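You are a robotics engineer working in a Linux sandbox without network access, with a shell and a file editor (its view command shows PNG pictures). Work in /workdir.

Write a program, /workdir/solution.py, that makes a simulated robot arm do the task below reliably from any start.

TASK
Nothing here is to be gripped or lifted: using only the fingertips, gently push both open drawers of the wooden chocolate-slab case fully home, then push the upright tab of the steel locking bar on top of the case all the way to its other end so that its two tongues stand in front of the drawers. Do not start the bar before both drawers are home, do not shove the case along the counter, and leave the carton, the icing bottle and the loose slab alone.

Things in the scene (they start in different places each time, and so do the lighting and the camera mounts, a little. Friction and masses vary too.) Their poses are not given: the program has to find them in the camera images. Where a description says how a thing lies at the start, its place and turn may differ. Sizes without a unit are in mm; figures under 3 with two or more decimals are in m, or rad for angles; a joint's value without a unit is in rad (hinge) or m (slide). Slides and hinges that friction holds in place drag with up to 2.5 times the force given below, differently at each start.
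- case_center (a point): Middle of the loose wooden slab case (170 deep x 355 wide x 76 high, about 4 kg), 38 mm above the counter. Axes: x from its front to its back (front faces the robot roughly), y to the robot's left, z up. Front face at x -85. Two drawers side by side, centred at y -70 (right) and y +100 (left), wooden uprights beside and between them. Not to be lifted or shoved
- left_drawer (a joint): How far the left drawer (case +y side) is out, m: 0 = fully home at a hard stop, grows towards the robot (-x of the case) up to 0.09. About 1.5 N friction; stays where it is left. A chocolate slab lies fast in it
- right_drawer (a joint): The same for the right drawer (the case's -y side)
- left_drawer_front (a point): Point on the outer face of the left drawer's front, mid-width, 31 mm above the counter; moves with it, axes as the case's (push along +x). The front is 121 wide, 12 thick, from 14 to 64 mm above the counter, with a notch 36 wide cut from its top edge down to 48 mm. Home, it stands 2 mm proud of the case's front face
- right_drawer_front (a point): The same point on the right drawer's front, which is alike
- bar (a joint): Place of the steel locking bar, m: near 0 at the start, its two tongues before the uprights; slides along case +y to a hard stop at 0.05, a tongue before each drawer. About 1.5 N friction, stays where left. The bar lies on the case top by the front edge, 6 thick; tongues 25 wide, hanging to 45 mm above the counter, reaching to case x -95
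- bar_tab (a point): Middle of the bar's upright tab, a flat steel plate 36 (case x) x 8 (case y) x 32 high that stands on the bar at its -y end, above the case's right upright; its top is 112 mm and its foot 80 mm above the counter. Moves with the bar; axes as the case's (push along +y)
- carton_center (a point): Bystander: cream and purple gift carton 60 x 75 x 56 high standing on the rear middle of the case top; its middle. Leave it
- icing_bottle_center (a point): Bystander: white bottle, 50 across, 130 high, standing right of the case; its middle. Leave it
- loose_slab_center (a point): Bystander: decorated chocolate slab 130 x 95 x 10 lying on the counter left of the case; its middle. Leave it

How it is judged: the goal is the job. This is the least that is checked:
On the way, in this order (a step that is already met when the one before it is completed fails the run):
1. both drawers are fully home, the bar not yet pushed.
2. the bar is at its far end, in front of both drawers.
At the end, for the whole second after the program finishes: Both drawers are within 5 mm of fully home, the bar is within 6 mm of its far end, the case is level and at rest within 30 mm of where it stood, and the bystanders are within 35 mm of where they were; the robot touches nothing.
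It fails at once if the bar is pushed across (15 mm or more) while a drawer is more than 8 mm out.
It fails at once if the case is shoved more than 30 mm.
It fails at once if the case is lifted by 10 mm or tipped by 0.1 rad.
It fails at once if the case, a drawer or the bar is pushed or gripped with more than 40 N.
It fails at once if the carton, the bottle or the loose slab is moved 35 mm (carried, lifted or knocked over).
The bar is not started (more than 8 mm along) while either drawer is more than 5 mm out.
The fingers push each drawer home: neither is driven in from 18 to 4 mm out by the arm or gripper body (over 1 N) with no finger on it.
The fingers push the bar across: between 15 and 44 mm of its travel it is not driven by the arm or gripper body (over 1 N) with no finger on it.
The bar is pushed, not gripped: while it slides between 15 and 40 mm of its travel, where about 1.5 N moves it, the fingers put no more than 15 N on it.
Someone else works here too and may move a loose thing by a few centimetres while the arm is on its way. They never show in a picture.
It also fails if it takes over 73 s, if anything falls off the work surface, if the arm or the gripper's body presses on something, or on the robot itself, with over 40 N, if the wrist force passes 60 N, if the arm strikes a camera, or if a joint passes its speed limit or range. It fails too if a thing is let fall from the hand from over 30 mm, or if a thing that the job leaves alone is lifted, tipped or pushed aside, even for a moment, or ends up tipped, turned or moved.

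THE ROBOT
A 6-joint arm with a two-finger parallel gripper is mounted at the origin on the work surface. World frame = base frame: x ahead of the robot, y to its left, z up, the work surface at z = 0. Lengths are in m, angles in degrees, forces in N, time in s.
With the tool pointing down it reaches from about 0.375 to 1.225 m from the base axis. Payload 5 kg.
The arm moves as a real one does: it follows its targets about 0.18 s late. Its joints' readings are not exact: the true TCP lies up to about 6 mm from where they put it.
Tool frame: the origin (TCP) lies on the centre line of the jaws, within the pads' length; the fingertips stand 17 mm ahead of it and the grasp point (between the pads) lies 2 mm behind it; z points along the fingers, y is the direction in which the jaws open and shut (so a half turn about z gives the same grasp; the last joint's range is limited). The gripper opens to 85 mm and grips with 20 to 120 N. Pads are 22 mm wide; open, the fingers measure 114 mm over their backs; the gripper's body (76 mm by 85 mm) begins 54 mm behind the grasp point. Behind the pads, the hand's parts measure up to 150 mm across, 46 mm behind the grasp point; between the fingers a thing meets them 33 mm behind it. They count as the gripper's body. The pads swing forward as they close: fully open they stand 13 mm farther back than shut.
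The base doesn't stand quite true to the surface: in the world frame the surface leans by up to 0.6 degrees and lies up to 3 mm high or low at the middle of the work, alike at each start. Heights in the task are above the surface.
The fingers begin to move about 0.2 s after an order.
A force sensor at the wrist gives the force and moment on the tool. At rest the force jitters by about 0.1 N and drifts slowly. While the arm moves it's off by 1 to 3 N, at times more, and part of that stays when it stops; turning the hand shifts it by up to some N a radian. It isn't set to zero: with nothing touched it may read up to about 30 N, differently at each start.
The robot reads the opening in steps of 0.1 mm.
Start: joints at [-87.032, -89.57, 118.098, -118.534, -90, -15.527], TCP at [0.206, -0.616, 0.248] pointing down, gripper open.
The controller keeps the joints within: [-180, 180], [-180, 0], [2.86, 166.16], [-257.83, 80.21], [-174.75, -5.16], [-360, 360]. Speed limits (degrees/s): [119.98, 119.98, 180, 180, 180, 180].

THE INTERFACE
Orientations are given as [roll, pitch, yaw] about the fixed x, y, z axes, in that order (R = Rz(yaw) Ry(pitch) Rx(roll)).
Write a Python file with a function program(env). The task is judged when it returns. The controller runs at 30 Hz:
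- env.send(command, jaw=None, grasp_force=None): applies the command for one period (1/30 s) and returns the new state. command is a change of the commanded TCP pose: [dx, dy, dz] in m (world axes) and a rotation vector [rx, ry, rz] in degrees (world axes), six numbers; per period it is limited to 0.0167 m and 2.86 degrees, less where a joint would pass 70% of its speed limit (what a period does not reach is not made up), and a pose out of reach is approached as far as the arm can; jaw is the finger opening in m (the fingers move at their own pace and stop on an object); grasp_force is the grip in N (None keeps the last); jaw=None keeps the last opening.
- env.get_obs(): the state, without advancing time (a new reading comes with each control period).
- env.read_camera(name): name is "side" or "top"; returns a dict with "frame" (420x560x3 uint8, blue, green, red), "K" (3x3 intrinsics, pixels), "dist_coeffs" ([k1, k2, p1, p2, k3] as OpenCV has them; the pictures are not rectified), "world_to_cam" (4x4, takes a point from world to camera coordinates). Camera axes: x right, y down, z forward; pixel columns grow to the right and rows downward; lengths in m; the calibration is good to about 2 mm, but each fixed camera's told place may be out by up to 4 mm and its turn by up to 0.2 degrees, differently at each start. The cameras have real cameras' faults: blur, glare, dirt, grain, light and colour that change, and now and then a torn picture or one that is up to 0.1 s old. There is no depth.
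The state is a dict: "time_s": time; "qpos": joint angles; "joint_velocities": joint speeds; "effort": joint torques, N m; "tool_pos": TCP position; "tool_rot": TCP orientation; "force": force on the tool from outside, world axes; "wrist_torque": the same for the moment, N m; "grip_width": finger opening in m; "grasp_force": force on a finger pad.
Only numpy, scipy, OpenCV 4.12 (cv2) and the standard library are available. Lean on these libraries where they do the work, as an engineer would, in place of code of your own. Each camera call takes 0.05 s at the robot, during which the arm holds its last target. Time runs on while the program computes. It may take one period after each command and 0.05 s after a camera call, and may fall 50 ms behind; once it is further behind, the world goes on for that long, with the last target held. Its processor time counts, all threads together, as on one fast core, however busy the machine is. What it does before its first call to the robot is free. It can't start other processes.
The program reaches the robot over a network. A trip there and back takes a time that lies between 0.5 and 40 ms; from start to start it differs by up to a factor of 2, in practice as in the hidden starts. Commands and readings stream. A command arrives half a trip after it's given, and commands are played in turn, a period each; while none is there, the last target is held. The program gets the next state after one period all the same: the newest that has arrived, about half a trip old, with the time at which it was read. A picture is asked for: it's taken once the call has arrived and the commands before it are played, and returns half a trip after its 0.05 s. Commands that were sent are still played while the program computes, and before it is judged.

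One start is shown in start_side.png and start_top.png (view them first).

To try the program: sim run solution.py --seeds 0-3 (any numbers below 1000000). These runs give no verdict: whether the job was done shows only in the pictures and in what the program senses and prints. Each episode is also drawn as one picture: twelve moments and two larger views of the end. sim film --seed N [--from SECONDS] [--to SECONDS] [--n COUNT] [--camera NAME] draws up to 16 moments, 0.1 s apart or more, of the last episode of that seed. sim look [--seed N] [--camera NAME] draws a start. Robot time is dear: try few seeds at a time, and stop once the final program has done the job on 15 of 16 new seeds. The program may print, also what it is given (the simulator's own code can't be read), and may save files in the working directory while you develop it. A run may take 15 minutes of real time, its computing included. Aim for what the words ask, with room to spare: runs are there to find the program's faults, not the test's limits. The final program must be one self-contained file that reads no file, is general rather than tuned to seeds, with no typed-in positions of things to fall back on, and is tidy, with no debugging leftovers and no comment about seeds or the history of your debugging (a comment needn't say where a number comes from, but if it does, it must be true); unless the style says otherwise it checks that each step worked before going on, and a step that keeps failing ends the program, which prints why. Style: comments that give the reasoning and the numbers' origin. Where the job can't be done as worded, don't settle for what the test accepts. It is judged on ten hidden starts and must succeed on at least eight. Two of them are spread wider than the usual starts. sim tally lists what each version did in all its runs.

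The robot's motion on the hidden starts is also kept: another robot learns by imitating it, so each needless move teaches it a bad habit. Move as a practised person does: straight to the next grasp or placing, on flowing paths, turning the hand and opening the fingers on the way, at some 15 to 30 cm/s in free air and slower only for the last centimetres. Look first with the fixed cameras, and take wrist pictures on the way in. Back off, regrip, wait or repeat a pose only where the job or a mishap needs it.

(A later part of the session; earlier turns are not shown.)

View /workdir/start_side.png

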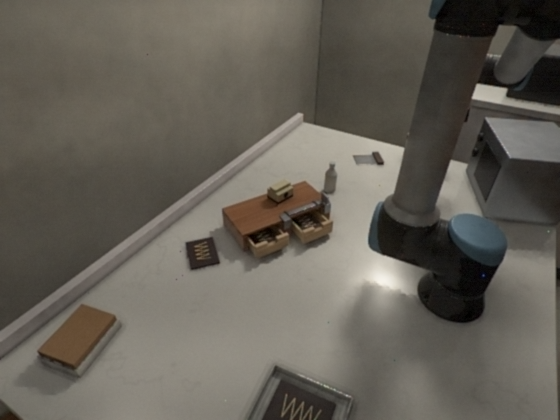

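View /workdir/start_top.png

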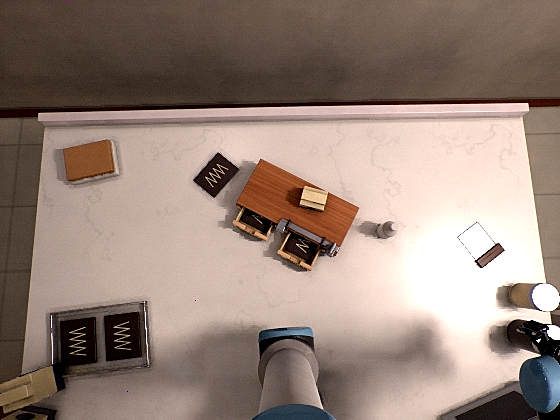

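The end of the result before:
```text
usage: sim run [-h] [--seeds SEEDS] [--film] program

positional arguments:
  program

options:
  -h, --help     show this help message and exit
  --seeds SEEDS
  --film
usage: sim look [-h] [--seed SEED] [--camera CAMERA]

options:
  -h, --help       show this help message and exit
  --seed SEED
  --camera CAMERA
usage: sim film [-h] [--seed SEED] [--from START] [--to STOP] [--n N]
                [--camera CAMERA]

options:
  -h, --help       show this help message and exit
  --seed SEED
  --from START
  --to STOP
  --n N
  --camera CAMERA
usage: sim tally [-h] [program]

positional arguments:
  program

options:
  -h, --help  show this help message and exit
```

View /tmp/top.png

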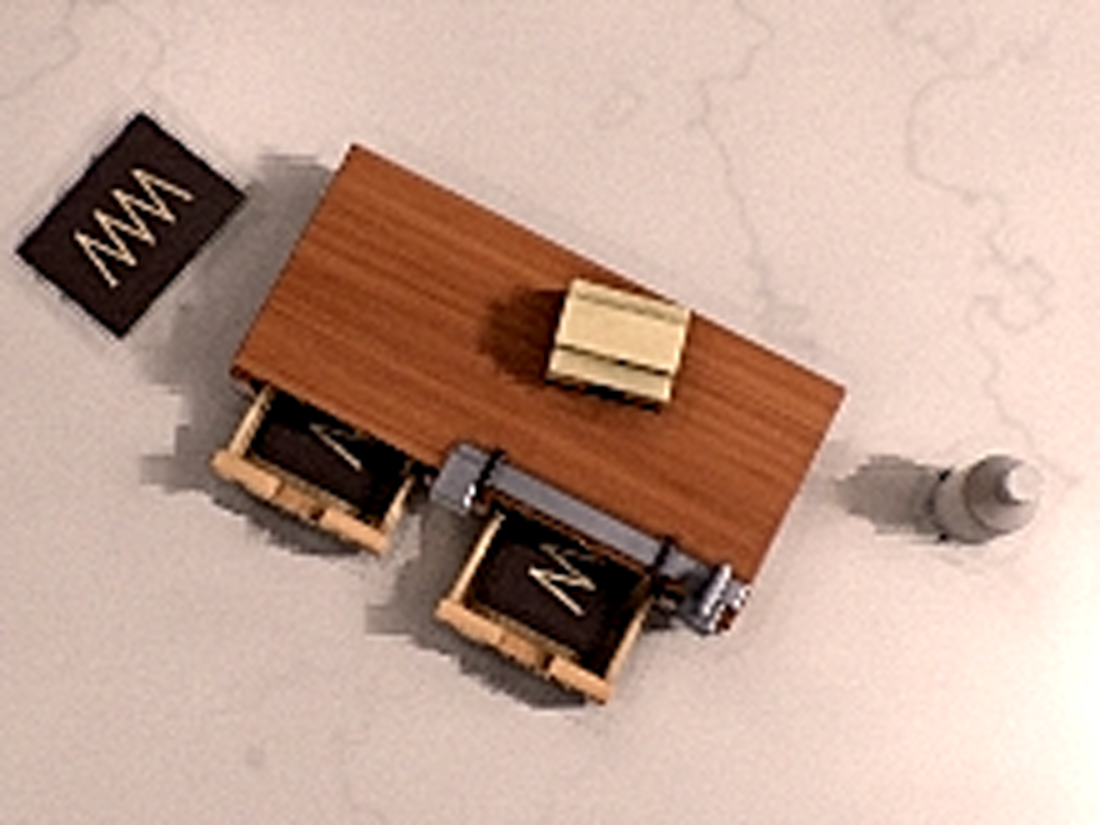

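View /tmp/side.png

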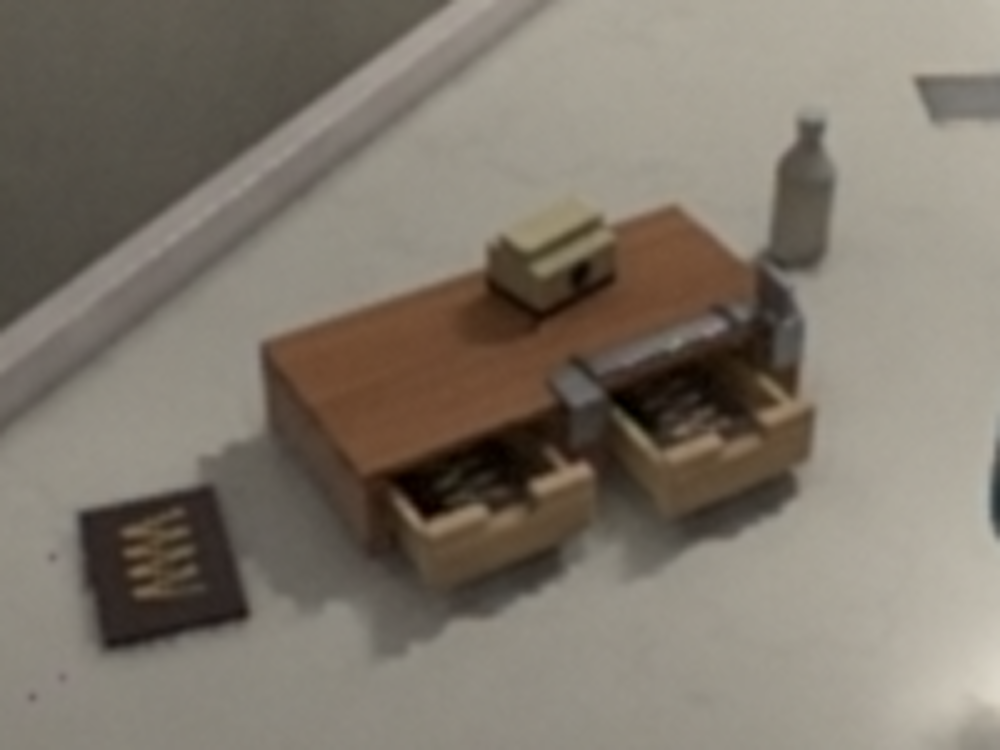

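```bash
cd /workdir; mkdir -p data; cat > grab.py <<'E'
import numpy as np, pickle, time, os
def program(env):
    o=env.get_obs(); print(o)
    d={'obs':o}
    for n in ('top','side'):
        d[n]=[env.read_camera(n) for _ in range(4)]
    np.set_printoptions(precision=4,suppress=True)
    for n in ('top','side'):
        c=d[n][0]; print(c['K'],c['dist_coeffs'],np.linalg.inv(c['world_to_cam']))
    print(env.get_obs()['time_s'])
    pickle.dump(d,open('/workdir/data/g_%d.pkl'%time.time_ns(),'wb'))
E
time sim run grab.py --seeds 0-1; time sim look --seed 2; ls data pics
```

```text
seed 0: ran (1.82 s)
  peaks (forces smoothed over 0.04 s; joint_speed as a share of its limit): {'wrist_N': 0.03, 'joint_speed': 0.0}
  printed:
    {'time_s': 0.0, 'qpos': array([ -87.03243574,  -89.57056644,  118.0983385 , -118.53345096,
            -90.00014452,  -15.52754485]), 'joint_velocities': array([ 0.02106486, -0.00809002, -0.05261955, -0.00755969, -0.06232872,
            0.00635879]), 'effort': array([-4.70115874e-01, -4.21517089e+01, -4.13815211e+01, -4.11463877e+00,
           -7.07690855e-03,  1.68122528e-03]), 'tool_pos': array([ 0.2061896 , -0.616446  ,  0.24834383]), 'tool_rot': array([ 1.79998341e+02, -5.43294243e-03, -7.15048908e+01]), 'force': array([ 2.5543516 ,  4.63655824, -7.74882595]), 'wrist_torque': array([ 0.15247835, -0.0115641 ,  0.04402894]), 'grasp_force': 0.0, 'grip_width': 0.08539799999999999}
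    [[377.475    0.     287.9408]
     [  0.     377.0667 210.025 ]
     [  0.       0.       1.    ]] [-0.0546  0.0641  0.0003 -0.     -0.0207] [[-0.0059 -0.9823  0.1872  0.3904]
     [-1.      0.0062  0.001   0.001 ]
     [-0.0021 -0.1872 -0.9823  1.2094]
     [ 0.      0.      0.      1.    ]]
    [[373.1233   0.     279.5   ]
     [  0.     373.1233 209.5   ]
     [  0.       0.       1.    ]] [-0.05  0.06  0.    0.    0.  ] [[-0.8518 -0.3203  0.4145  0.0759]
     [-0.5238  0.5135 -0.6796  0.8722]
     [ 0.0048 -0.796  -0.6052  0.8598]
     [ 0.      0.      0.      1.    ]]
    0.5083
seed 1: ran (1.8 s)
  peaks (forces smoothed over 0.04 s; joint_speed as a share of its limit): {'wrist_N': 0.03, 'joint_speed': 0.0}
  printed:
    {'time_s': 0.0, 'qpos': array([ -87.03225433,  -89.57040019,  118.09808551, -118.53363153,
            -90.00009327,  -15.52706501]), 'joint_velocities': array([-0.00873222,  0.01291484, -0.04626434,  0.00858025,  0.02058726,
            0.04395586]), 'effort': array([-4.69198359e-01, -4.21572571e+01, -4.13794270e+01, -4.11401042e+00,
           -2.40145651e-03,  3.92888600e-03]), 'tool_pos': array([ 0.20619197, -0.6164488 ,  0.24834513]), 'tool_rot': array([ 1.79998318e+02, -5.70423151e-03, -7.15051892e+01]), 'force': array([ 0.61506333, -4.61474419, -2.00338947]), 'wrist_torque': array([0.01575118, 0.00256177, 0.00932313]), 'grasp_force': 0.0, 'grip_width': 0.08539799999999999}
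    [[377.475    0.     287.9408]
     [  0.     377.0667 210.025 ]
     [  0.       0.       1.    ]] [-0.0546  0.0641  0.0003 -0.     -0.0207] [[-0.0199 -0.9805  0.1953  0.3752]
     [-0.9998  0.0209  0.0033  0.0107]
     [-0.0073 -0.1952 -0.9807  1.2319]
     [ 0.      0.      0.      1.    ]]
    [[373.1233   0.     279.5   ]
     [  0.     373.1233 209.5   ]
     [  0.       0.       1.    ]] [-0.05  0.06  0.    0.    0.  ] [[-0.8658 -0.2871  0.4099  0.0753]
     [-0.4997  0.5407 -0.6767  0.8867]
     [-0.0273 -0.7907 -0.6116  0.874 ]
     [ 0.      0.      0.      1.    ]]
    0.4917
2 run
picture: /workdir/pics/look_1.png
data:
g_1799216960279912090.pkl
g_1799216960547806340.pkl

pics:
look_1.png

real	0m9.036s
user	0m0.024s
sys	0m0.012s

real	0m3.200s
user	0m0.032s
sys	0m0.004s
```

View /workdir/pics/look_1.png

```bash
cd /workdir; sed -i 's/; print(o)//; /print(c/d; /for n in (.top.,.side.):$/{x;s/^/x/;/xx/{x;d};x}' grab.py; sed -i 's/range(4)/range(3)/' grab.py; cat grab.py; sim run grab.py --seeds 2-19 | grep -c ran; sim tally
```

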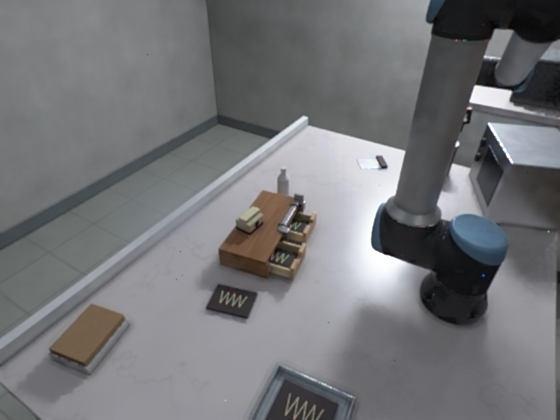

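```text
import numpy as np, pickle, time, os
def program(env):
    o=env.get_obs()
    d={'obs':o}
    for n in ('top','side'):
        d[n]=[env.read_camera(n) for _ in range(3)]
    np.set_printoptions(precision=4,suppress=True)
    print(env.get_obs()['time_s'])
    pickle.dump(d,open('/workdir/data/g_%d.pkl'%time.time_ns(),'wb'))
18
version 1, grab.py: 2 runs, on seeds 0-1; peak wrist force 0 N, highest fall 0 mm, largest shift of a thing to be left alone 0 mm
version 2, grab.py: 18 runs, on seeds 2-19; peak wrist force 0 N, highest fall 0 mm, largest shift of a thing to be left alone 0 mm
The program as it stands hasn't run.
```

```bash
cd /workdir; cat > tile.py <<'E'
import pickle,glob,cv2,numpy as np
D=[pickle.load(open(f,'rb')) for f in sorted(glob.glob('data/g_*'))]
for n,b in (('top',(130,90,460,330)),('side',(110,120,440,360))):
    t=[d[n][0]['frame'][b[1]:b[3],b[0]:b[2]] for d in D]
    cv2.imwrite(f'/tmp/{n}.png',np.vstack([np.hstack(t[i:i+5]) for i in range(0,20,5)]))
E
python3 tile.py
```

View /tmp/top.png

View /tmp/side.png

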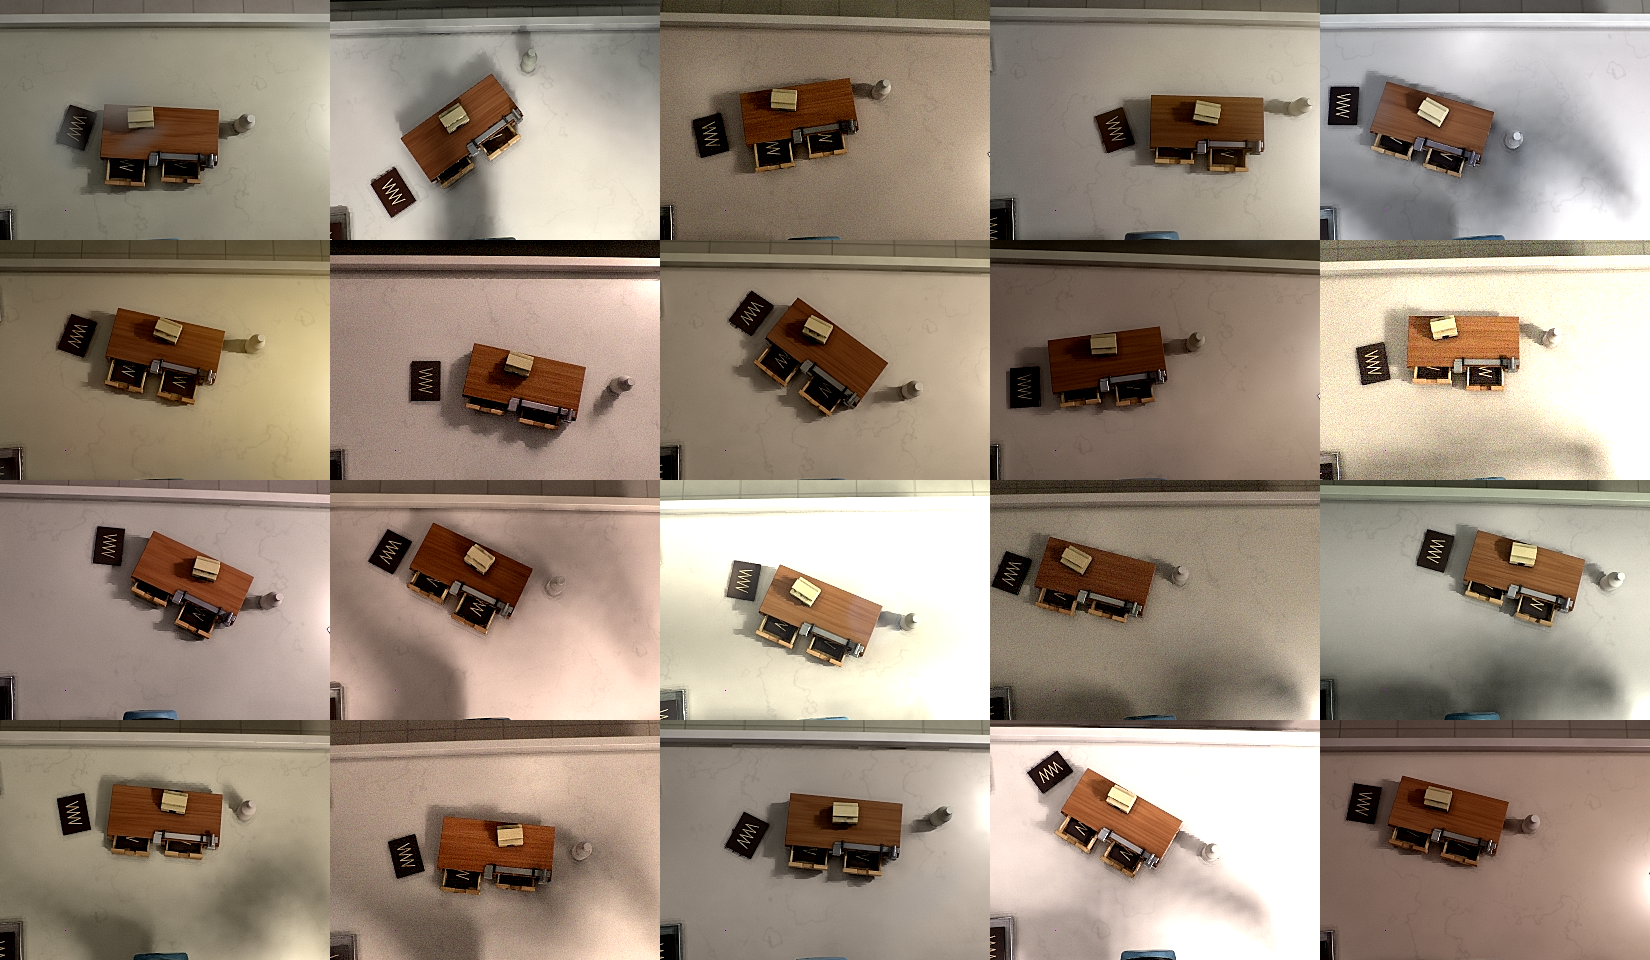

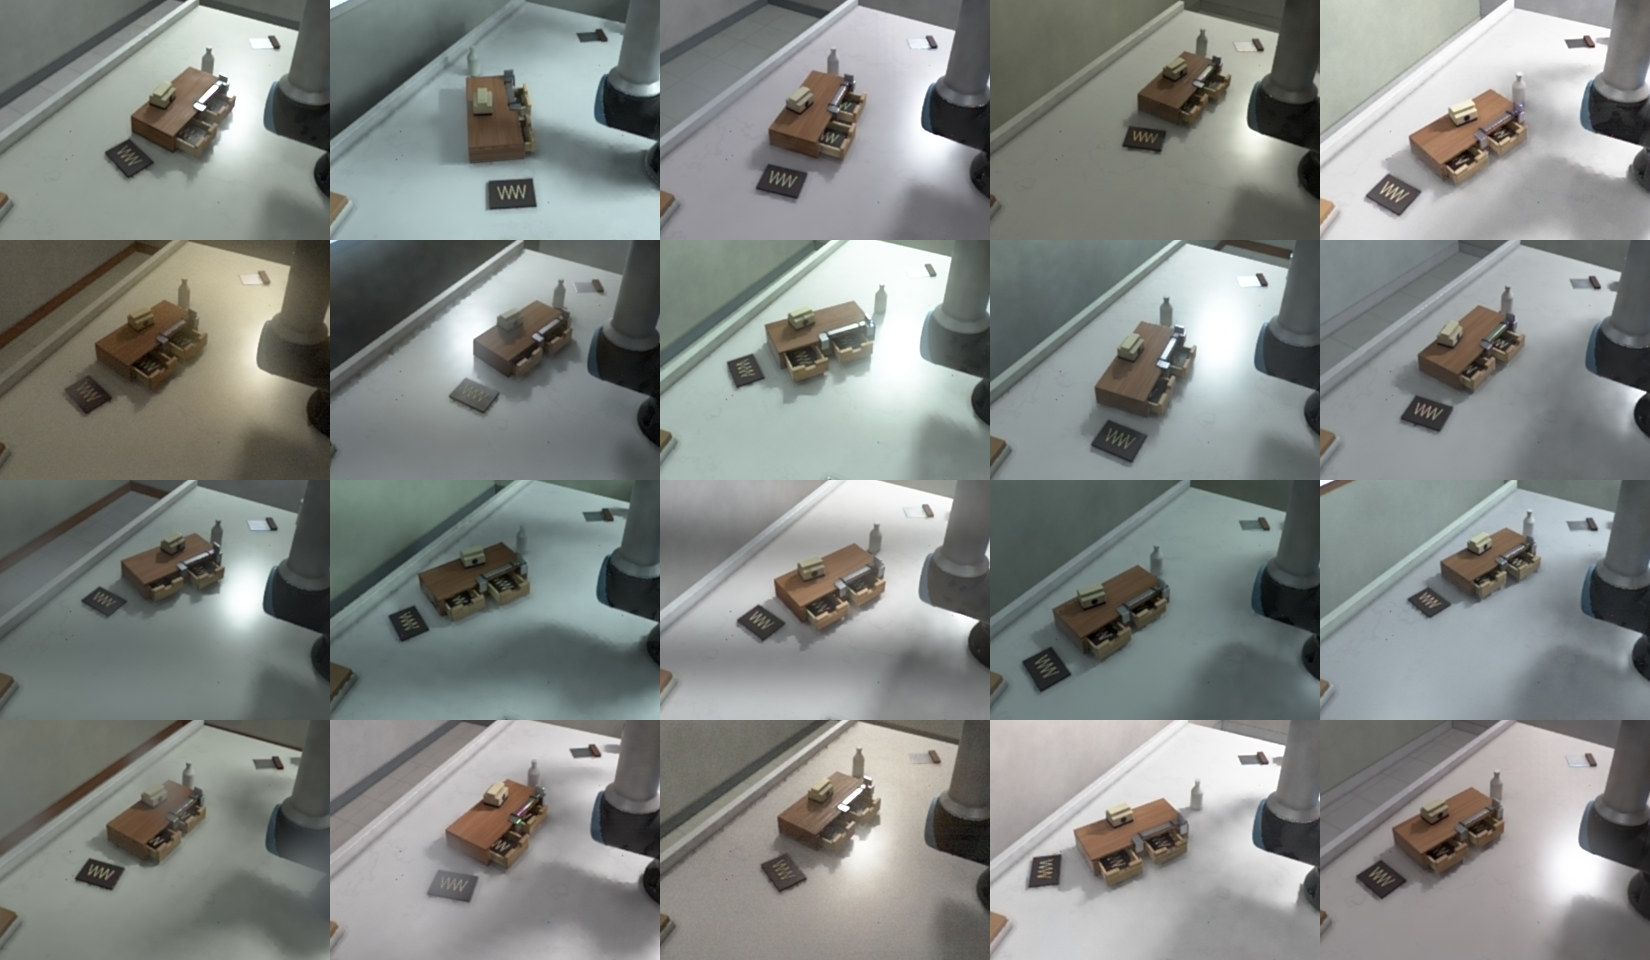

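```bash
cd /workdir; cat > p0.py <<'E'
import pickle,glob,cv2,numpy as np,time
from scipy.optimize import least_squares
D=[pickle.load(open(f,'rb')) for f in sorted(glob.glob('data/g_*'))]
def proj(c,P):
    T=c['world_to_cam'];Q=P@T[:3,:3].T+T[:3,3]
    x,y=Q[...,0]/Q[...,2],Q[...,1]/Q[...,2];k1,k2,p1,p2,k3=c['dist_coeffs'];r=x*x+y*y
    g=1+r*(k1+r*(k2+r*k3));K=c['K']
    return np.stack([K[0,0]*(x*g+2*p1*x*y+p2*(r+2*x*x))+K[0,2],K[1,1]*(y*g+2*p2*x*y+p1*(r+2*y*y))+K[1,2]],-1)
def samp(c,im,P,i=cv2.INTER_LINEAR):
    return cv2.remap(im,proj(c,P).astype(np.float32),None,i,borderMode=cv2.BORDER_REPLICATE)
def W(p,P):
    c,s=np.cos(p[2]),np.sin(p[2]);return P@np.array([[c,s,0],[-s,c,0],[0,0,1]])+[p[0],p[1],p[3] if len(p)>3 else 0]
def red(im):
    l=np.log(im.astype(np.float32)+12);return l[...,2]-l[...,1]
def coarse(c):
    s=.006;X,Y=np.meshgrid(np.arange(.3,1.05,s),np.arange(-.55,.55,s),indexing='ij')
    m=samp(c,cv2.GaussianBlur(red(c['frame']),(0,0),.8),np.dstack([X,Y,X*0+.076]));m=np.clip(m-np.median(m),0,.35)
    g=np.arange(-36,37)*s;U,V=np.meshgrid(g,g,indexing='ij');best=(-9,)
    for a in np.radians(np.arange(-60,61,3)):
        x=U*np.cos(a)+V*np.sin(a);y=-U*np.sin(a)+V*np.cos(a)
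        i=(abs(x)<.085)&(abs(y)<.1775);o=(x<.11)&(x>-.085)&(abs(y)<.2)&~i
        r=cv2.filter2D(m,-1,(i/i.sum()-.6*o/o.sum()).astype(np.float32),borderType=cv2.BORDER_CONSTANT);_,v,_,l=cv2.minMaxLoc(r)
        if v>best[0]:best=(v,X[l[1],l[0]],Y[l[1],l[0]],a)
    return best
def seg(a,b,n):return np.linspace(a,b,n)
P=np.vstack([seg([.085,-.17,.076],[.085,.17,.076],40),seg([-.05,-.1775,.076],[.08,-.1775,.076],20),seg([-.08,.1775,.076],[.08,.1775,.076],20),seg([-.085,.045,.076],[-.085,.17,.076],15)])
N=np.array([[1,0,0]]*40+[[0,-1,0]]*20+[[0,1,0]]*20+[[-1,0,0]]*15,float)
def fine(c,im,p):
    l=im.astype(np.float32)
    for R in (.012,.006,.005):
        t=np.arange(-R,R+1e-6,.0005);Q=W(p,P[:,None]+t[:,None]*N[:,None]);n=W([0,0,p[2]],N)
        g=np.linalg.norm(samp(c,l,Q+n[:,None]*.0015,cv2.INTER_CUBIC)-samp(c,l,Q-n[:,None]*.0015,cv2.INTER_CUBIC),axis=-1)
        H=Q[np.arange(len(P)),g.argmax(1)]
        r=least_squares(lambda p:((W(p,P)-H)*n).sum(1),p,loss='cauchy',f_scale=.001);p=r.x
    return p,r.fun
if __name__=='__main__':
  A=[];out=[]
  for i,d in enumerate(D):
    c=d['top'][0];t=time.time();b=coarse(c);t=time.time()-t
    im=np.median([k['frame'] for k in d['top']],0).astype(np.uint8)
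    p,r=fine(c,im,np.array(b[1:]));out.append(p)
    print(i,np.round(b,3),p.round(4),np.degrees(p[2]).round(1),[round(1e3*np.median(r[a:b]),1) for a,b in((0,40),(40,60),(60,80),(80,95))],round(t,3))
    X,Y=np.meshgrid(np.arange(.1,-.2,-.0004),np.arange(.2,-.35,-.0004),indexing='ij')
    a=samp(c,im,W(p,np.dstack([X,Y,X*0+.082])),cv2.INTER_CUBIC).astype(float);A.append(a/a.mean()*120)
  np.save('data/poses.npy',out)
  a=np.clip(np.mean(A,0),0,255).astype(np.uint8)
  for y in range(-200,201,50):cv2.line(a,(int((200-y)/.4),0),(int((200-y)/.4),750),(0,255,0),1);cv2.putText(a,str(y),(int((200-y)/.4),20),0,.5,(0,0,0))
  for x in range(-150,101,50):cv2.line(a,(0,int((100-x)/.4)),(1400,int((100-x)/.4)),(0,255,0),1);cv2.putText(a,str(x),(0,int((100-x)/.4)),0,.5,(0,0,0))
  cv2.imwrite('/tmp/a.png',a)
E
python3 p0.py
```

View /tmp/a.png

```text
0 [ 0.247  0.564 -0.004 -0.052] [ 0.564  -0.0025 -0.0621] -3.6 [np.float64(0.1), np.float64(0.4), np.float64(0.5), np.float64(4.9)] 0.394
1 [0.287 0.588 0.098 0.628] [0.588  0.0964 0.6188] 35.5 [np.float64(0.0), np.float64(1.0), np.float64(1.0), np.float64(4.9)] 0.374
2 [0.27  0.642 0.068 0.157] [0.6374 0.0657 0.1727] 9.9 [np.float64(0.1), np.float64(-0.1), np.float64(0.0), np.float64(4.3)] 0.366
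3 [ 0.282  0.582 -0.154  0.   ] [ 0.5839 -0.1531 -0.006 ] -0.3 [np.float64(0.1), np.float64(0.4), np.float64(0.6), np.float64(4.9)] 0.381
4 [ 0.277  0.6    0.146 -0.262] [ 0.5943  0.1488 -0.2963] -17.0 [np.float64(0.0), np.float64(-0.1), np.float64(0.1), np.float64(4.5)] 0.381
5 [ 0.291  0.666  0.002 -0.209] [ 6.611e-01 -3.000e-04 -2.183e-01] -12.5 [np.float64(0.1), np.float64(1.6), np.float64(0.9), np.float64(4.9)] 0.368
6 [ 0.286  0.552 -0.112 -0.209] [ 0.5468 -0.1096 -0.2069] -11.9 [np.float64(0.2), np.float64(0.3), np.float64(1.0), np.float64(5.0)] 0.365
7 [ 0.278  0.636  0.002 -0.628] [ 0.6349  0.0047 -0.625 ] -35.8 [np.float64(0.0), np.float64(0.5), np.float64(0.5), np.float64(5.0)] 0.387
8 [0.267 0.606 0.128 0.157] [0.6039 0.1243 0.1565] 9.0 [np.float64(-0.0), np.float64(0.5), np.float64(0.5), np.float64(5.0)] 0.373
9 [ 0.27   0.678  0.056 -0.052] [ 0.6759  0.0551 -0.0301] -1.7 [np.float64(0.0), np.float64(0.9), np.float64(0.9), np.float64(3.5)] 0.374
10 [ 0.284  0.666 -0.106 -0.419] [ 0.6624 -0.1075 -0.4201] -24.1 [np.float64(-0.0), np.float64(0.8), np.float64(2.4), np.float64(5.0)] 0.374
11 [ 0.278  0.714  0.056 -0.471] [ 0.7064  0.0602 -0.4443] -25.5 [np.float64(0.1), np.float64(0.5), np.float64(0.5), np.float64(4.6)] 0.391
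12 [ 0.246  0.576  0.02  -0.419] [ 0.5762  0.0185 -0.4076] -23.4 [np.float64(-0.0), np.float64(0.7), np.float64(0.4), np.float64(5.1)] 0.385
13 [ 0.278  0.69   0.182 -0.262] [ 0.6835  0.1829 -0.2716] -15.6 [np.float64(-0.0), np.float64(0.0), np.float64(-0.0), np.float64(4.5)] 0.379
14 [ 0.278  0.69  -0.136 -0.262] [ 0.686  -0.1376 -0.2576] -14.8 [np.float64(0.1), np.float64(0.5), np.float64(1.0), np.float64(4.4)] 0.375
15 [ 0.286  0.678  0.008 -0.105] [ 0.6753  0.0076 -0.0849] -4.9 [np.float64(0.0), np.float64(0.3), np.float64(0.5), np.float64(3.1)] 0.374
16 [ 0.275  0.6   -0.004 -0.105] [ 0.5917 -0.0033 -0.1282] -7.3 [np.float64(0.0), np.float64(0.4), np.float64(0.5), np.float64(3.1)] 0.374
17 [ 0.277  0.648 -0.046 -0.105] [ 0.6452 -0.0465 -0.0808] -4.6 [np.float64(-0.0), np.float64(0.6), np.float64(0.9), np.float64(5.0)] 0.379
18 [ 0.275  0.66   0.11  -0.524] [ 0.6584  0.1135 -0.5062] -29.0 [np.float64(0.0), np.float64(1.0), np.float64(0.5), np.float64(1.4)] 0.387
19 [ 0.273  0.708  0.098 -0.262] [ 0.7011  0.0986 -0.2523] -14.5 [np.float64(-0.0), np.float64(0.6), np.float64(0.7), np.float64(5.0)] 0.368
```

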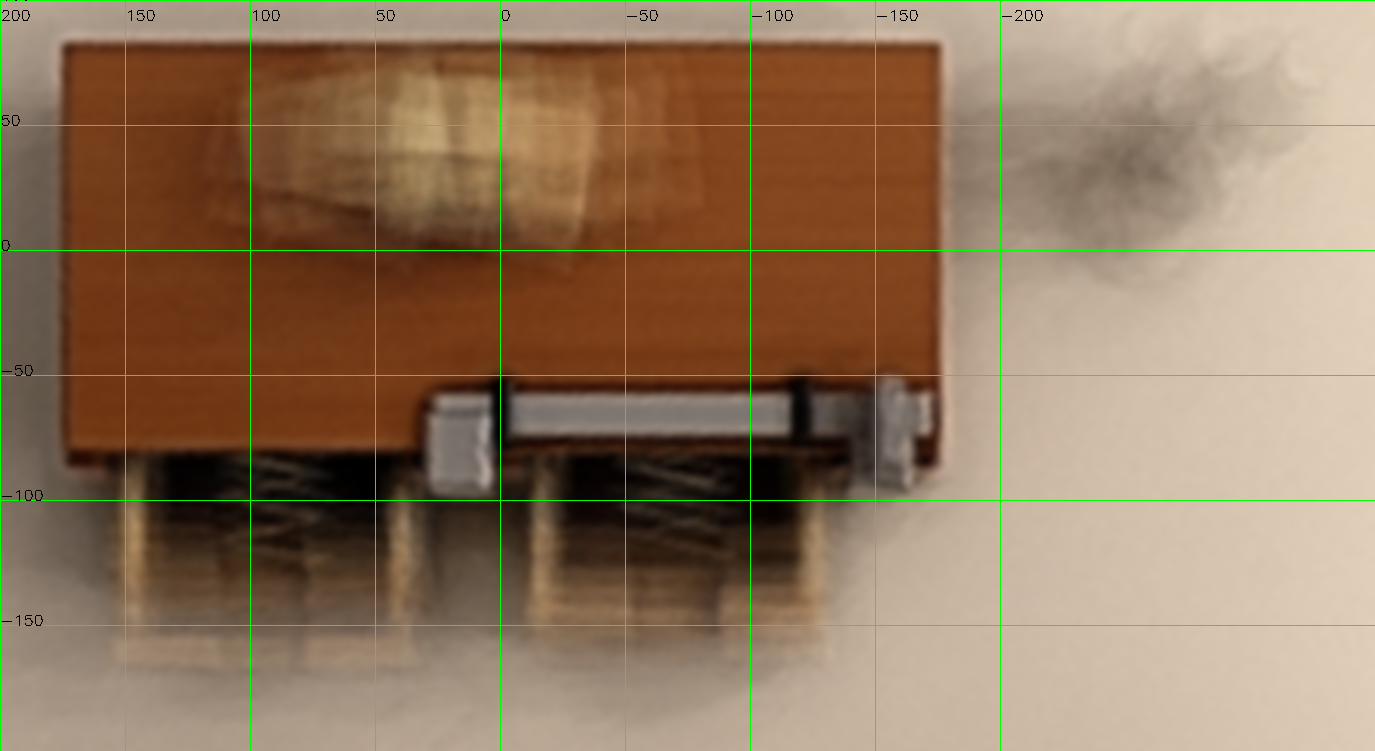

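```bash
cd /workdir; cat > p1.py <<'E'
from p0 import *
poses=np.load('data/poses.npy')
PS=np.vstack([seg([.085,-.17,.076],[.085,-.08,.076],15),seg([.085,.1,.076],[.085,.17,.076],15),seg([-.05,-.1775,.076],[.08,-.1775,.076],20),seg([-.08,.1775,.0],[.08,.1775,.0],20),seg([.085,.1775,.01],[.085,.1775,.07],10)])
def grid(a,u0,u1,v0,v1,s):
    for u in range(-200,201,20):
        x=int((u-u0)/(u1-u0)*a.shape[1]);cv2.line(a,(x,0),(x,2000),(0,255,0),1);cv2.putText(a,str(u),(x,12),0,.4,(255,0,0))
    for v in range(-200,201,20):
        y=int((v-v0)/(v1-v0)*a.shape[0]);cv2.line(a,(0,y),(2000,y),(0,255,0),1);cv2.putText(a,str(v),(0,y),0,.4,(255,0,0))
    return a
def avg(cam,f,u0,u1,v0,v1,sel=range(20)):
    U,V=np.meshgrid(np.linspace(u0,u1,int(abs(u1-u0)*3))/1e3,np.linspace(v0,v1,int(abs(v1-v0)*3))/1e3);A=[]
    for i in sel:
        d=D[i];im=np.median([k['frame'] for k in d[cam]],0).astype(np.uint8)
        a=samp(d[cam][0],im,W(poses[i],np.dstack(f(U,V))),cv2.INTER_CUBIC).astype(float);A.append(a/a.mean()*120)
    return grid(np.clip(np.mean(A,0),0,255).astype(np.uint8),u0,u1,v0,v1,3)
a=avg('side',lambda U,V:(U,U*0-.151,V),0,-140,150,0)
b=avg('side',lambda U,V:(U,U*0+.1775,V),120,-140,130,-20)
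c=avg('side',lambda U,V:(V,U,U*0+.076),200,-200,110,-130)
e=avg('top',lambda U,V:(V,U,U*0+.112),-100,-200,-20,-170)
f=avg('top',lambda U,V:(V,U,U*0+.076),200,100,120,-120)
cv2.imwrite('/tmp/a.png',np.vstack([np.hstack([a,b,e]),np.hstack([c,f])]))
E
python3 p1.py
```

View /tmp/a.png

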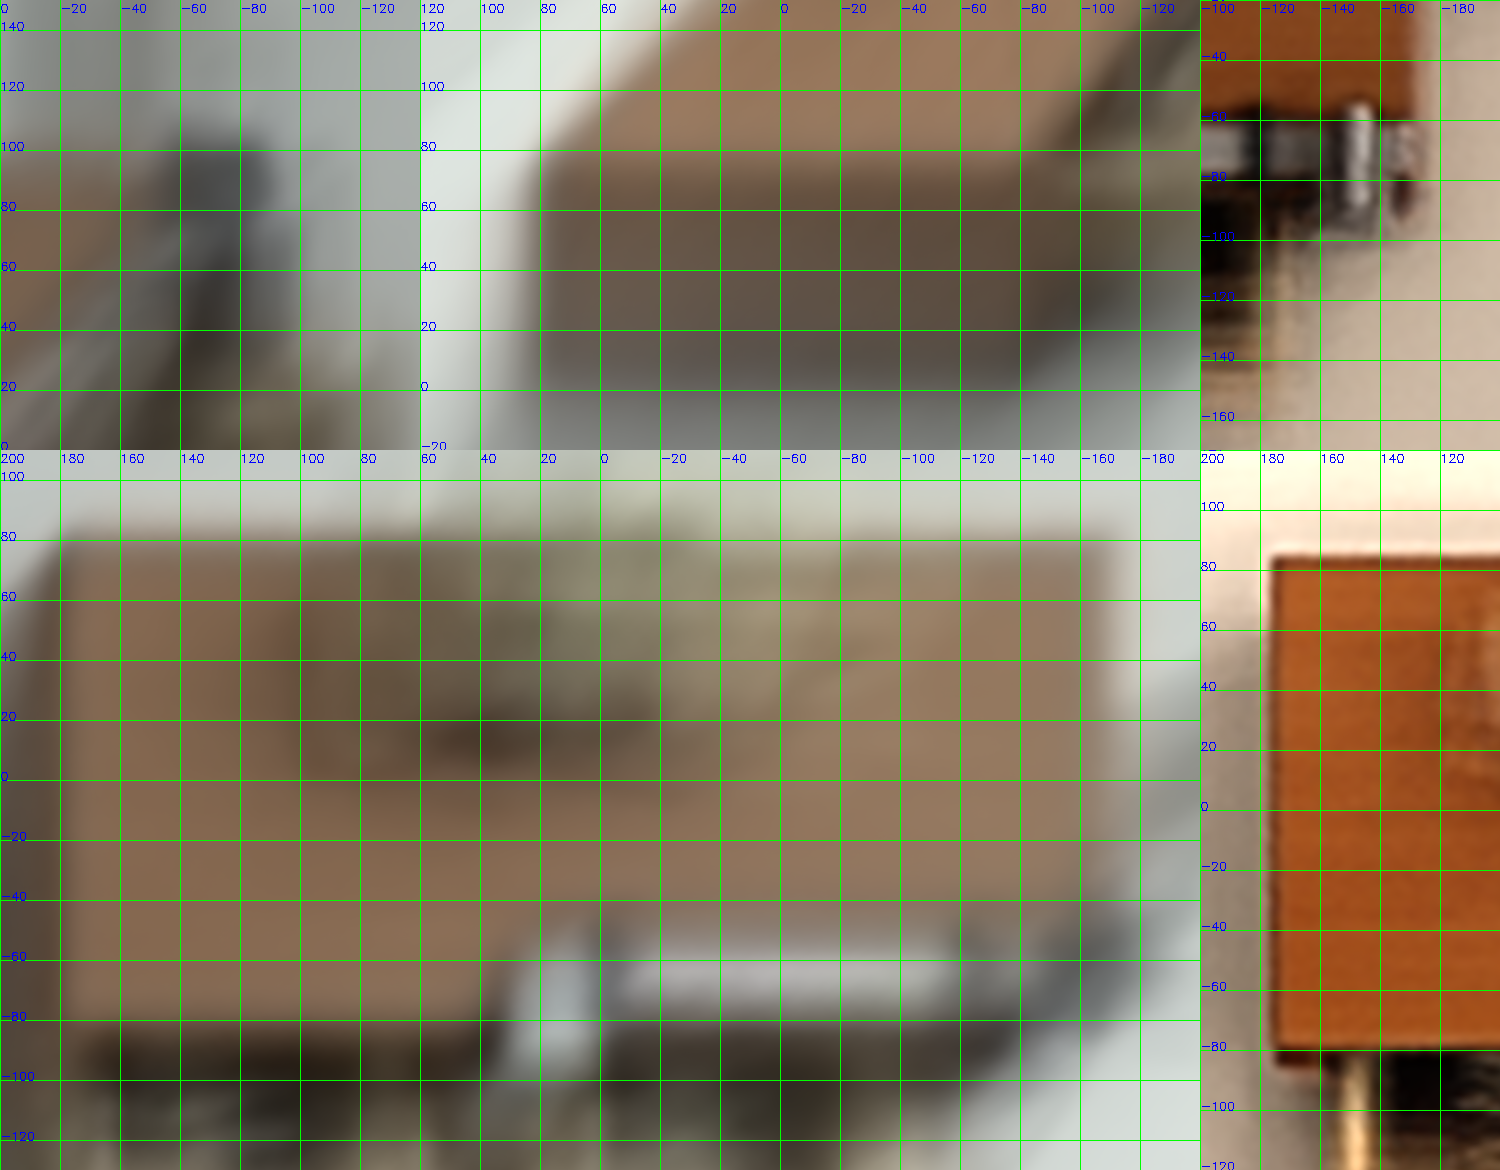

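```bash
cd /workdir; cat > p2.py <<'E'
from p0 import *
poses=np.load('data/poses.npy');T=[]
for i,d in enumerate(D):
    c=d['top'][0];X,Y=np.meshgrid(np.arange(.11,-.21,-.0015),np.arange(.2,-.34,-.0015),indexing='ij')
    a=samp(c,c['frame'],W(poses[i],np.dstack([X,Y,X*0+.064])),cv2.INTER_CUBIC);a=np.clip(a*(150/np.median(a)),0,255).astype(np.uint8)
    cv2.circle(a,(int((200+186)/1.5),int((110+72)/1.5)),9,(0,255,0),1);T.append(a)
cv2.imwrite('/tmp/a.png',np.vstack([np.hstack(T[i:i+4]) for i in range(0,20,4)]))
def elbow(tip,yaw,lean):
    z=np.array([np.sin(lean)*np.cos(yaw),np.sin(lean)*np.sin(yaw),-np.cos(lean)]);w=tip-z*.289
    r=np.hypot(*w[:2]);q=np.arctan2(w[1],w[0])-np.arcsin(.17415/r);n=np.array([-np.sin(q),np.cos(q),0]);u=np.cross(z,n);u/=np.linalg.norm(u)
    v=w-.11985*u-.17415*n-[0,0,.1807];return np.degrees(np.arccos((v@v-.6127**2-.57155**2)/(2*.6127*.57155)))
print(elbow(np.array([.2062,-.6164,.2483-.017]),0,0))
for i,p in enumerate(poses):
    print(i,[[int(elbow(W(p,np.array([x,y,.033])),p[2],np.radians(l))) for l in (0,10,20)] for x,y in ((-.195,.1),(-.195,-.07),(-.098,.1),(-.098,-.07))])
E
python3 p2.py
```

View /tmp/a.png

```text
118.14228291234431
0 [[153, 159, 165], [155, 161, 167], [144, 150, 155], [146, 152, 158]]
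1 [[155, 160, 165], [145, 149, 153], [146, 151, 157], [138, 142, 146]]
2 [[148, 154, 160], [147, 152, 158], [138, 144, 150], [137, 143, 148]]
3 [[153, 159, 165], [148, 153, 158], [144, 150, 155], [139, 144, 149]]
4 [[139, 143, 146], [151, 156, 161], [133, 137, 141], [143, 149, 153]]
5 [[141, 147, 151], [147, 153, 159], [132, 138, 143], [137, 143, 149]]
6 [[155, 161, 167], [156, 161, 167], [146, 151, 157], [146, 152, 158]]
7 [[135, 139, 141], [149, 153, 157], [129, 133, 136], [141, 146, 150]]
8 [[149, 154, 160], [150, 156, 162], [139, 145, 150], [141, 146, 152]]
9 [[142, 147, 152], [145, 151, 156], [132, 138, 143], [135, 141, 146]]
10 [[140, 145, 149], [146, 152, 158], [131, 136, 141], [136, 142, 148]]
11 [[130, 134, 138], [142, 147, 151], [123, 127, 131], [133, 139, 143]]
12 [[145, 149, 153], [155, 161, 166], [138, 142, 147], [147, 152, 158]]
13 [[130, 134, 138], [142, 147, 151], [123, 127, 131], [134, 139, 143]]
14 [[140, 146, 151], [142, 148, 154], [130, 136, 141], [132, 138, 144]]
15 [[142, 148, 153], [145, 151, 157], [133, 138, 143], [135, 141, 146]]
16 [[150, 155, 161], [153, 159, 165], [141, 146, 152], [144, 150, 155]]
17 [[146, 152, 158], [147, 153, 159], [137, 142, 148], [137, 143, 149]]
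18 [[131, 134, 137], [145, 149, 153], [125, 129, 132], [138, 142, 146]]
19 [[133, 138, 142], [143, 148, 153], [125, 130, 134], [133, 139, 144]]
```

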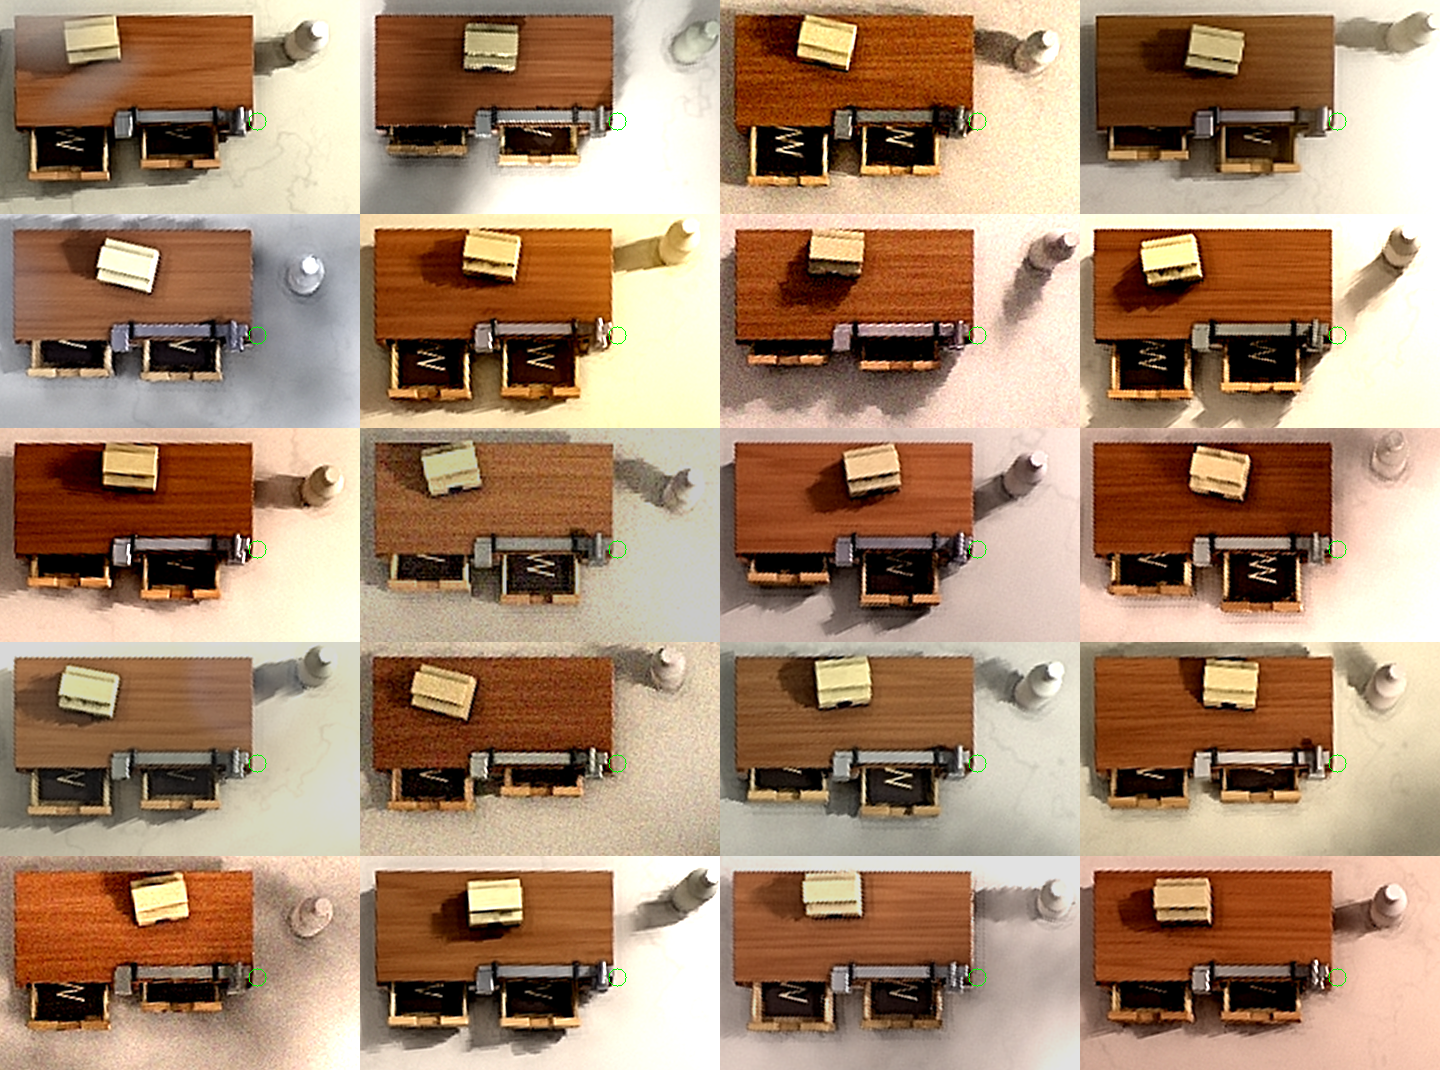

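```bash
cd /workdir; cat > solution.py <<'E'
"""Push both drawers of the slab case home, then slide its locking bar across."""
from collections import deque, namedtuple

import cv2
import numpy as np
from scipy.optimize import least_squares
from scipy.spatial.transform import Rotation

PERIOD = 1 / 30

# ---- The case
HALF_DEPTH, HALF_WIDTH, TOP_Z = 0.085, 0.1775, 0.076
DRAWER_Y = {"left": 0.100, "right": -0.070}
HOME_X = -0.087
FRONT_THICK, FRONT_TOP_Z = 0.012, 0.064
DRAWER_TRAVEL, BAR_TRAVEL = 0.090, 0.050
TAB_X, TAB_FACE_Y = -0.072, -0.158
BAR_END_Y, BAR_TOP_Z = 0.0275, 0.082

# ---- The hand
NOSE = np.array([0.011, 0.0, 0.017])
FINGER_BACK = 0.010
LEAN = np.radians(20)
ELBOW_MAX = np.radians(161)
DRAWER_PUSH_Z = 0.035
TAB_PUSH_Z = 0.102

FREE_SPEED, PUSH_SPEED, CREEP_SPEED = 0.28, 0.07, 0.010
ACCEL = 0.6
RUN_UP = 0.025
STOP_FORCE, BUMP_FORCE = 8.0, 18.0


class Failure(Exception):
    """A step that cannot be completed; the message says why."""


# ------------------------------------------------------------------ vision

Sight = namedtuple("Sight", "pose out bar")
WORLD = np.zeros(3)


def placement(pose):
    """4x4 case-to-world transform of a pose (x, y, yaw) on the counter."""
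    matrix = np.eye(4)
    matrix[:3, :3] = Rotation.from_euler("z", pose[2]).as_matrix()
    matrix[:2, 3] = pose[:2]
    return matrix


def to_world(pose, point):
    return (placement(pose) @ np.append(point, 1))[:3]


def to_case(pose, point):
    return np.linalg.solve(placement(pose), np.append(point, 1))[:3]


def plan_view(picture, pose, z, xs, ys):
    """The picture resampled on a level, evenly spaced grid of the frame `pose`: rows xs, columns ys."""
    grid = np.array([[0, xs[1] - xs[0], xs[0]], [ys[1] - ys[0], 0, ys[0]], [0, 0, z], [0, 0, 1]])
    homography = (picture["world_to_cam"] @ placement(pose) @ grid)[:3]
    maps = cv2.initUndistortRectifyMap(picture["K"], np.asarray(picture["dist_coeffs"]),
                                       np.linalg.inv(homography), np.eye(3),
                                       (len(ys), len(xs)), cv2.CV_32FC1)
    return cv2.remap(picture["frame"], *maps, cv2.INTER_LINEAR,
                     borderMode=cv2.BORDER_REPLICATE).astype(np.float32)


def redness(view):
    return np.log((view[..., 2] + 12) / (view[..., 1] + 12))


SEARCH_STEP = 0.010
SEARCH_X = np.arange(0.15, 1.15, SEARCH_STEP)
SEARCH_Y = np.arange(-0.65, 0.65, SEARCH_STEP)
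SEARCH_YAWS = np.radians(np.arange(-70, 71, 5))


def top_template(yaw):
    u, v = np.mgrid[-23:24, -23:24] * SEARCH_STEP
    x, y = u * np.cos(yaw) + v * np.sin(yaw), v * np.cos(yaw) - u * np.sin(yaw)
    top = (abs(x) < HALF_DEPTH) & (abs(y) < HALF_WIDTH)
    rim = (x > -HALF_DEPTH) & (x < HALF_DEPTH + 0.025) & (abs(y) < HALF_WIDTH + 0.025) & ~top
    return (top / top.sum() - 0.6 * rim / rim.sum()).astype(np.float32)


TEMPLATES = [top_template(yaw) for yaw in SEARCH_YAWS]


def rough_pose(picture):
    red = redness(plan_view(picture, WORLD, TOP_Z, SEARCH_X, SEARCH_Y))
    red = np.clip(red - np.median(red), 0, 0.35)
    scores = np.array([cv2.matchTemplate(red, t, cv2.TM_CCORR) for t in TEMPLATES])
    turn, row, col = np.unravel_index(scores.argmax(), scores.shape)
    if scores.max() < 0.1:
        return None
    half = len(TEMPLATES[0]) // 2
    return np.array([SEARCH_X[row + half], SEARCH_Y[col + half], SEARCH_YAWS[turn]])


def edge_offsets(strip, across):
    strip = cv2.GaussianBlur(strip, (0, 0), 1.0)
    return across[np.linalg.norm(np.gradient(strip, axis=0), axis=2).argmax(axis=0)]


def refine_pose(picture, pose):
    ys, xs = np.arange(-0.170, 0.170, 0.004), np.arange(-0.046, 0.080, 0.003)
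    for reach in (0.018, 0.008, 0.006):
        across = np.arange(-reach, reach + 1e-6, 0.001)
        back = edge_offsets(plan_view(picture, pose, TOP_Z, HALF_DEPTH + across, ys), across)
        ends = [edge_offsets(plan_view(picture, pose, TOP_Z, xs, y + across).swapaxes(0, 1), across)
                for y in (HALF_WIDTH, -HALF_WIDTH)]
        offsets = np.concatenate([back, *ends])
        model = np.array([[1, 0, -y] for y in ys] + [[0, 1, x] for x in xs] * 2)
        fit = least_squares(lambda p: model @ p - offsets, np.zeros(3), jac=lambda p: model.copy(),
                            loss="soft_l1", f_scale=0.001, x_scale=[1e-3, 1e-3, 1e-2], ftol=1e-3)
        pose = np.append(to_world(pose, [*fit.x[:2], 0])[:2], pose[2] + fit.x[2])
    on_back, on_ends = np.split(abs(fit.fun) < 0.0025, [len(ys)])
    return pose if on_back.mean() > 0.55 and on_ends.mean() > 0.4 else None


def drawer_out(picture, pose, y):
    outs = np.arange(-0.010, DRAWER_TRAVEL + 0.012, 0.001)
    side = np.arange(-0.046, 0.0461, 0.002)
    view = plan_view(picture, pose, FRONT_TOP_Z, HOME_X + FRONT_THICK - outs, y + side)
    level = np.median(view[:, abs(side) > 0.023, 2], axis=1)
    wood = np.median(plan_view(picture, pose, TOP_Z, np.arange(-0.045, -0.02, 0.003), y + side)[..., 2])
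    level = level / wood
    darkest = level[:35].argmin()
    if level[darkest] > 0.6:
        return 0.0
    return outs[darkest + np.argmax(level[darkest:] > 0.7)]


def bar_place(picture, pose):
    places = np.arange(-0.015, BAR_TRAVEL + 0.015, 0.001)
    view = plan_view(picture, pose, BAR_TOP_Z, np.arange(-0.076, -0.059, 0.002), BAR_END_Y + places)
    red = cv2.GaussianBlur(np.median(redness(view), axis=0)[None], (0, 0), 3.0)[0]
    return places[np.gradient(red).argmax()]


def survey(picture):
    pose = rough_pose(picture)
    if pose is not None:
        pose = refine_pose(picture, pose)
    if pose is None:
        return None
    return Sight(pose, {name: drawer_out(picture, pose, y) for name, y in DRAWER_Y.items()},
                 bar_place(picture, pose))


def apart(pose, other):
    return np.linalg.norm(pose[:2] - other[:2]) + HALF_WIDTH * abs(pose[2] - other[2])

E
cat > t0.py <<'E'
from solution import *
import pickle,glob,time
cv2.setNumThreads(1)
np.set_printoptions(precision=1,suppress=True,linewidth=200)
P=np.load('data/poses.npy')
for i,f in enumerate(sorted(glob.glob('data/g_*'))):
    d=pickle.load(open(f,'rb'));r=[]
    for p in d['top'][:3]:
        t=time.process_time();s=survey(p);t=time.process_time()-t
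        r.append(None if s is None else str(np.r_[(s.pose-P[i])*[1e3,1e3,57.3],s.out['left']*1e3,s.out['right']*1e3,s.bar*1e3]))
    print(i,*r,round(t*1e3))
E
python3 t0.py
```

```text
0 [-0.3 -0.2  0.1 72.  54.   1. ] [-0.2 -0.2  0.  72.  54.   1. ] [-0.2 -0.2  0.  72.  54.   1. ] 15
1 [-0.1 -0.   0.  32.  46.   1. ] [-0.  -0.1  0.  32.  46.   1. ] [ 0.  -0.1  0.  32.  47.   1. ] 14
2 [-0.2  0.   0.  78.  62.   2. ] [-0.1  0.1 -0.  78.  62.   2. ] [-0.1  0.1  0.  78.  62.   1. ] 14
3 [-0.   0.1  0.1 39.  52.   3. ] [-0.   0.1  0.1 39.  52.   3. ] [-0.1  0.1  0.1 39.  52.   3. ] 14
4 [ 0.  -0.1 -0.  46.  52.   3. ] [-0.1 -0.2  0.  46.  52.   3. ] [-0.1 -0.1 -0.  46.  52.   3. ] 14
5 [ 0.   0.2  0.  76.  73.  -1. ] [ 0.   0.3  0.  76.  73.  -1. ] [ 0.   0.2  0.  76.  73.   0. ] 15
6 [-0.2 -0.1  0.1 26.  35.   4. ] [-0.2 -0.1  0.  26.  35.   4. ] [-0.1 -0.1  0.  26.  35.   4. ] 14
7 [-0.1 -0.1  0.  77.  66.   2. ] [-0.1 -0.1  0.  77.  67.   2. ] [-0.1 -0.1  0.  77.  66.   2. ] 14
8 [-0.  -0.1  0.  38.  56.   4. ] [-0.1 -0.   0.  38.  56.   5. ] [-0.1 -0.1  0.  38.  56.   3. ] 14
9 [-0.2 -0.1 -0.1 43.  64.   0. ] [ 0.1 -0.3 -0.2 43.  64.   0. ] [-0.1 -0.1 -0.  43.  64.   0. ] 14
10 [-0.3 -0.3  0.1 32.  64.   0. ] [-0.2 -0.2  0.1 32.  64.   0. ] [-0.1 -0.1  0.  32.  64.   0. ] 14
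11 [-0.2 -0.  -0.  50.  75.   1. ] [-0.1  0.1 -0.  50.  75.   1. ] [-0.2  0.1  0.  50.  75.   1. ] 15
12 [-0.   0.2 -0.1 60.  51.   4. ] [-0.1  0.4 -0.2 60.  51.   4. ] [ 0.1  0.2 -0.2 60.  50.   4. ] 15
13 [ 0.  -0.3 -0.  52.  31.   5. ] [-0.1 -0.2 -0.1 52.  31.   5. ] [ 0.1 -0.1  0.  52.  31.   4. ] 14
14 [-0.3  0.   0.  37.  60.   5. ] [-0.2  0.   0.1 37.  60.   5. ] [-0.3 -0.1  0.  37.  61.   5. ] 15
15 [-0.1  0.1  0.  47.  37.   1. ] [-0.1  0.1  0.  47.  37.   1. ] [-0.1  0.1 -0.  47.  37.   1. ] 14
16 [-0.4  0.1 -0.1 62.  34.   1. ] [-0.2 -0.  -0.1 62.  34.   0. ] [-0.4  0.  -0.2 62.  34.   0. ] 15
17 [-0.1 -0.1  0.  54.  57.  -2. ] [-0.1 -0.1  0.  55.  57.  -1. ] [-0.  -0.1  0.  54.  57.  -1. ] 14
18 [ 0.2 -0.1 -0.1 64.  61.   3. ] [ 0.2 -0.1 -0.1 64.  61.   3. ] [ 0.2 -0.1 -0.1 64.  61.   2. ] 14
19 [ 0.1  0.1 -0.  47.  48.   2. ] [ 0.1  0.  -0.  47.  48.   2. ] [ 0.1  0.   0.  47.  48.   2. ] 15
```

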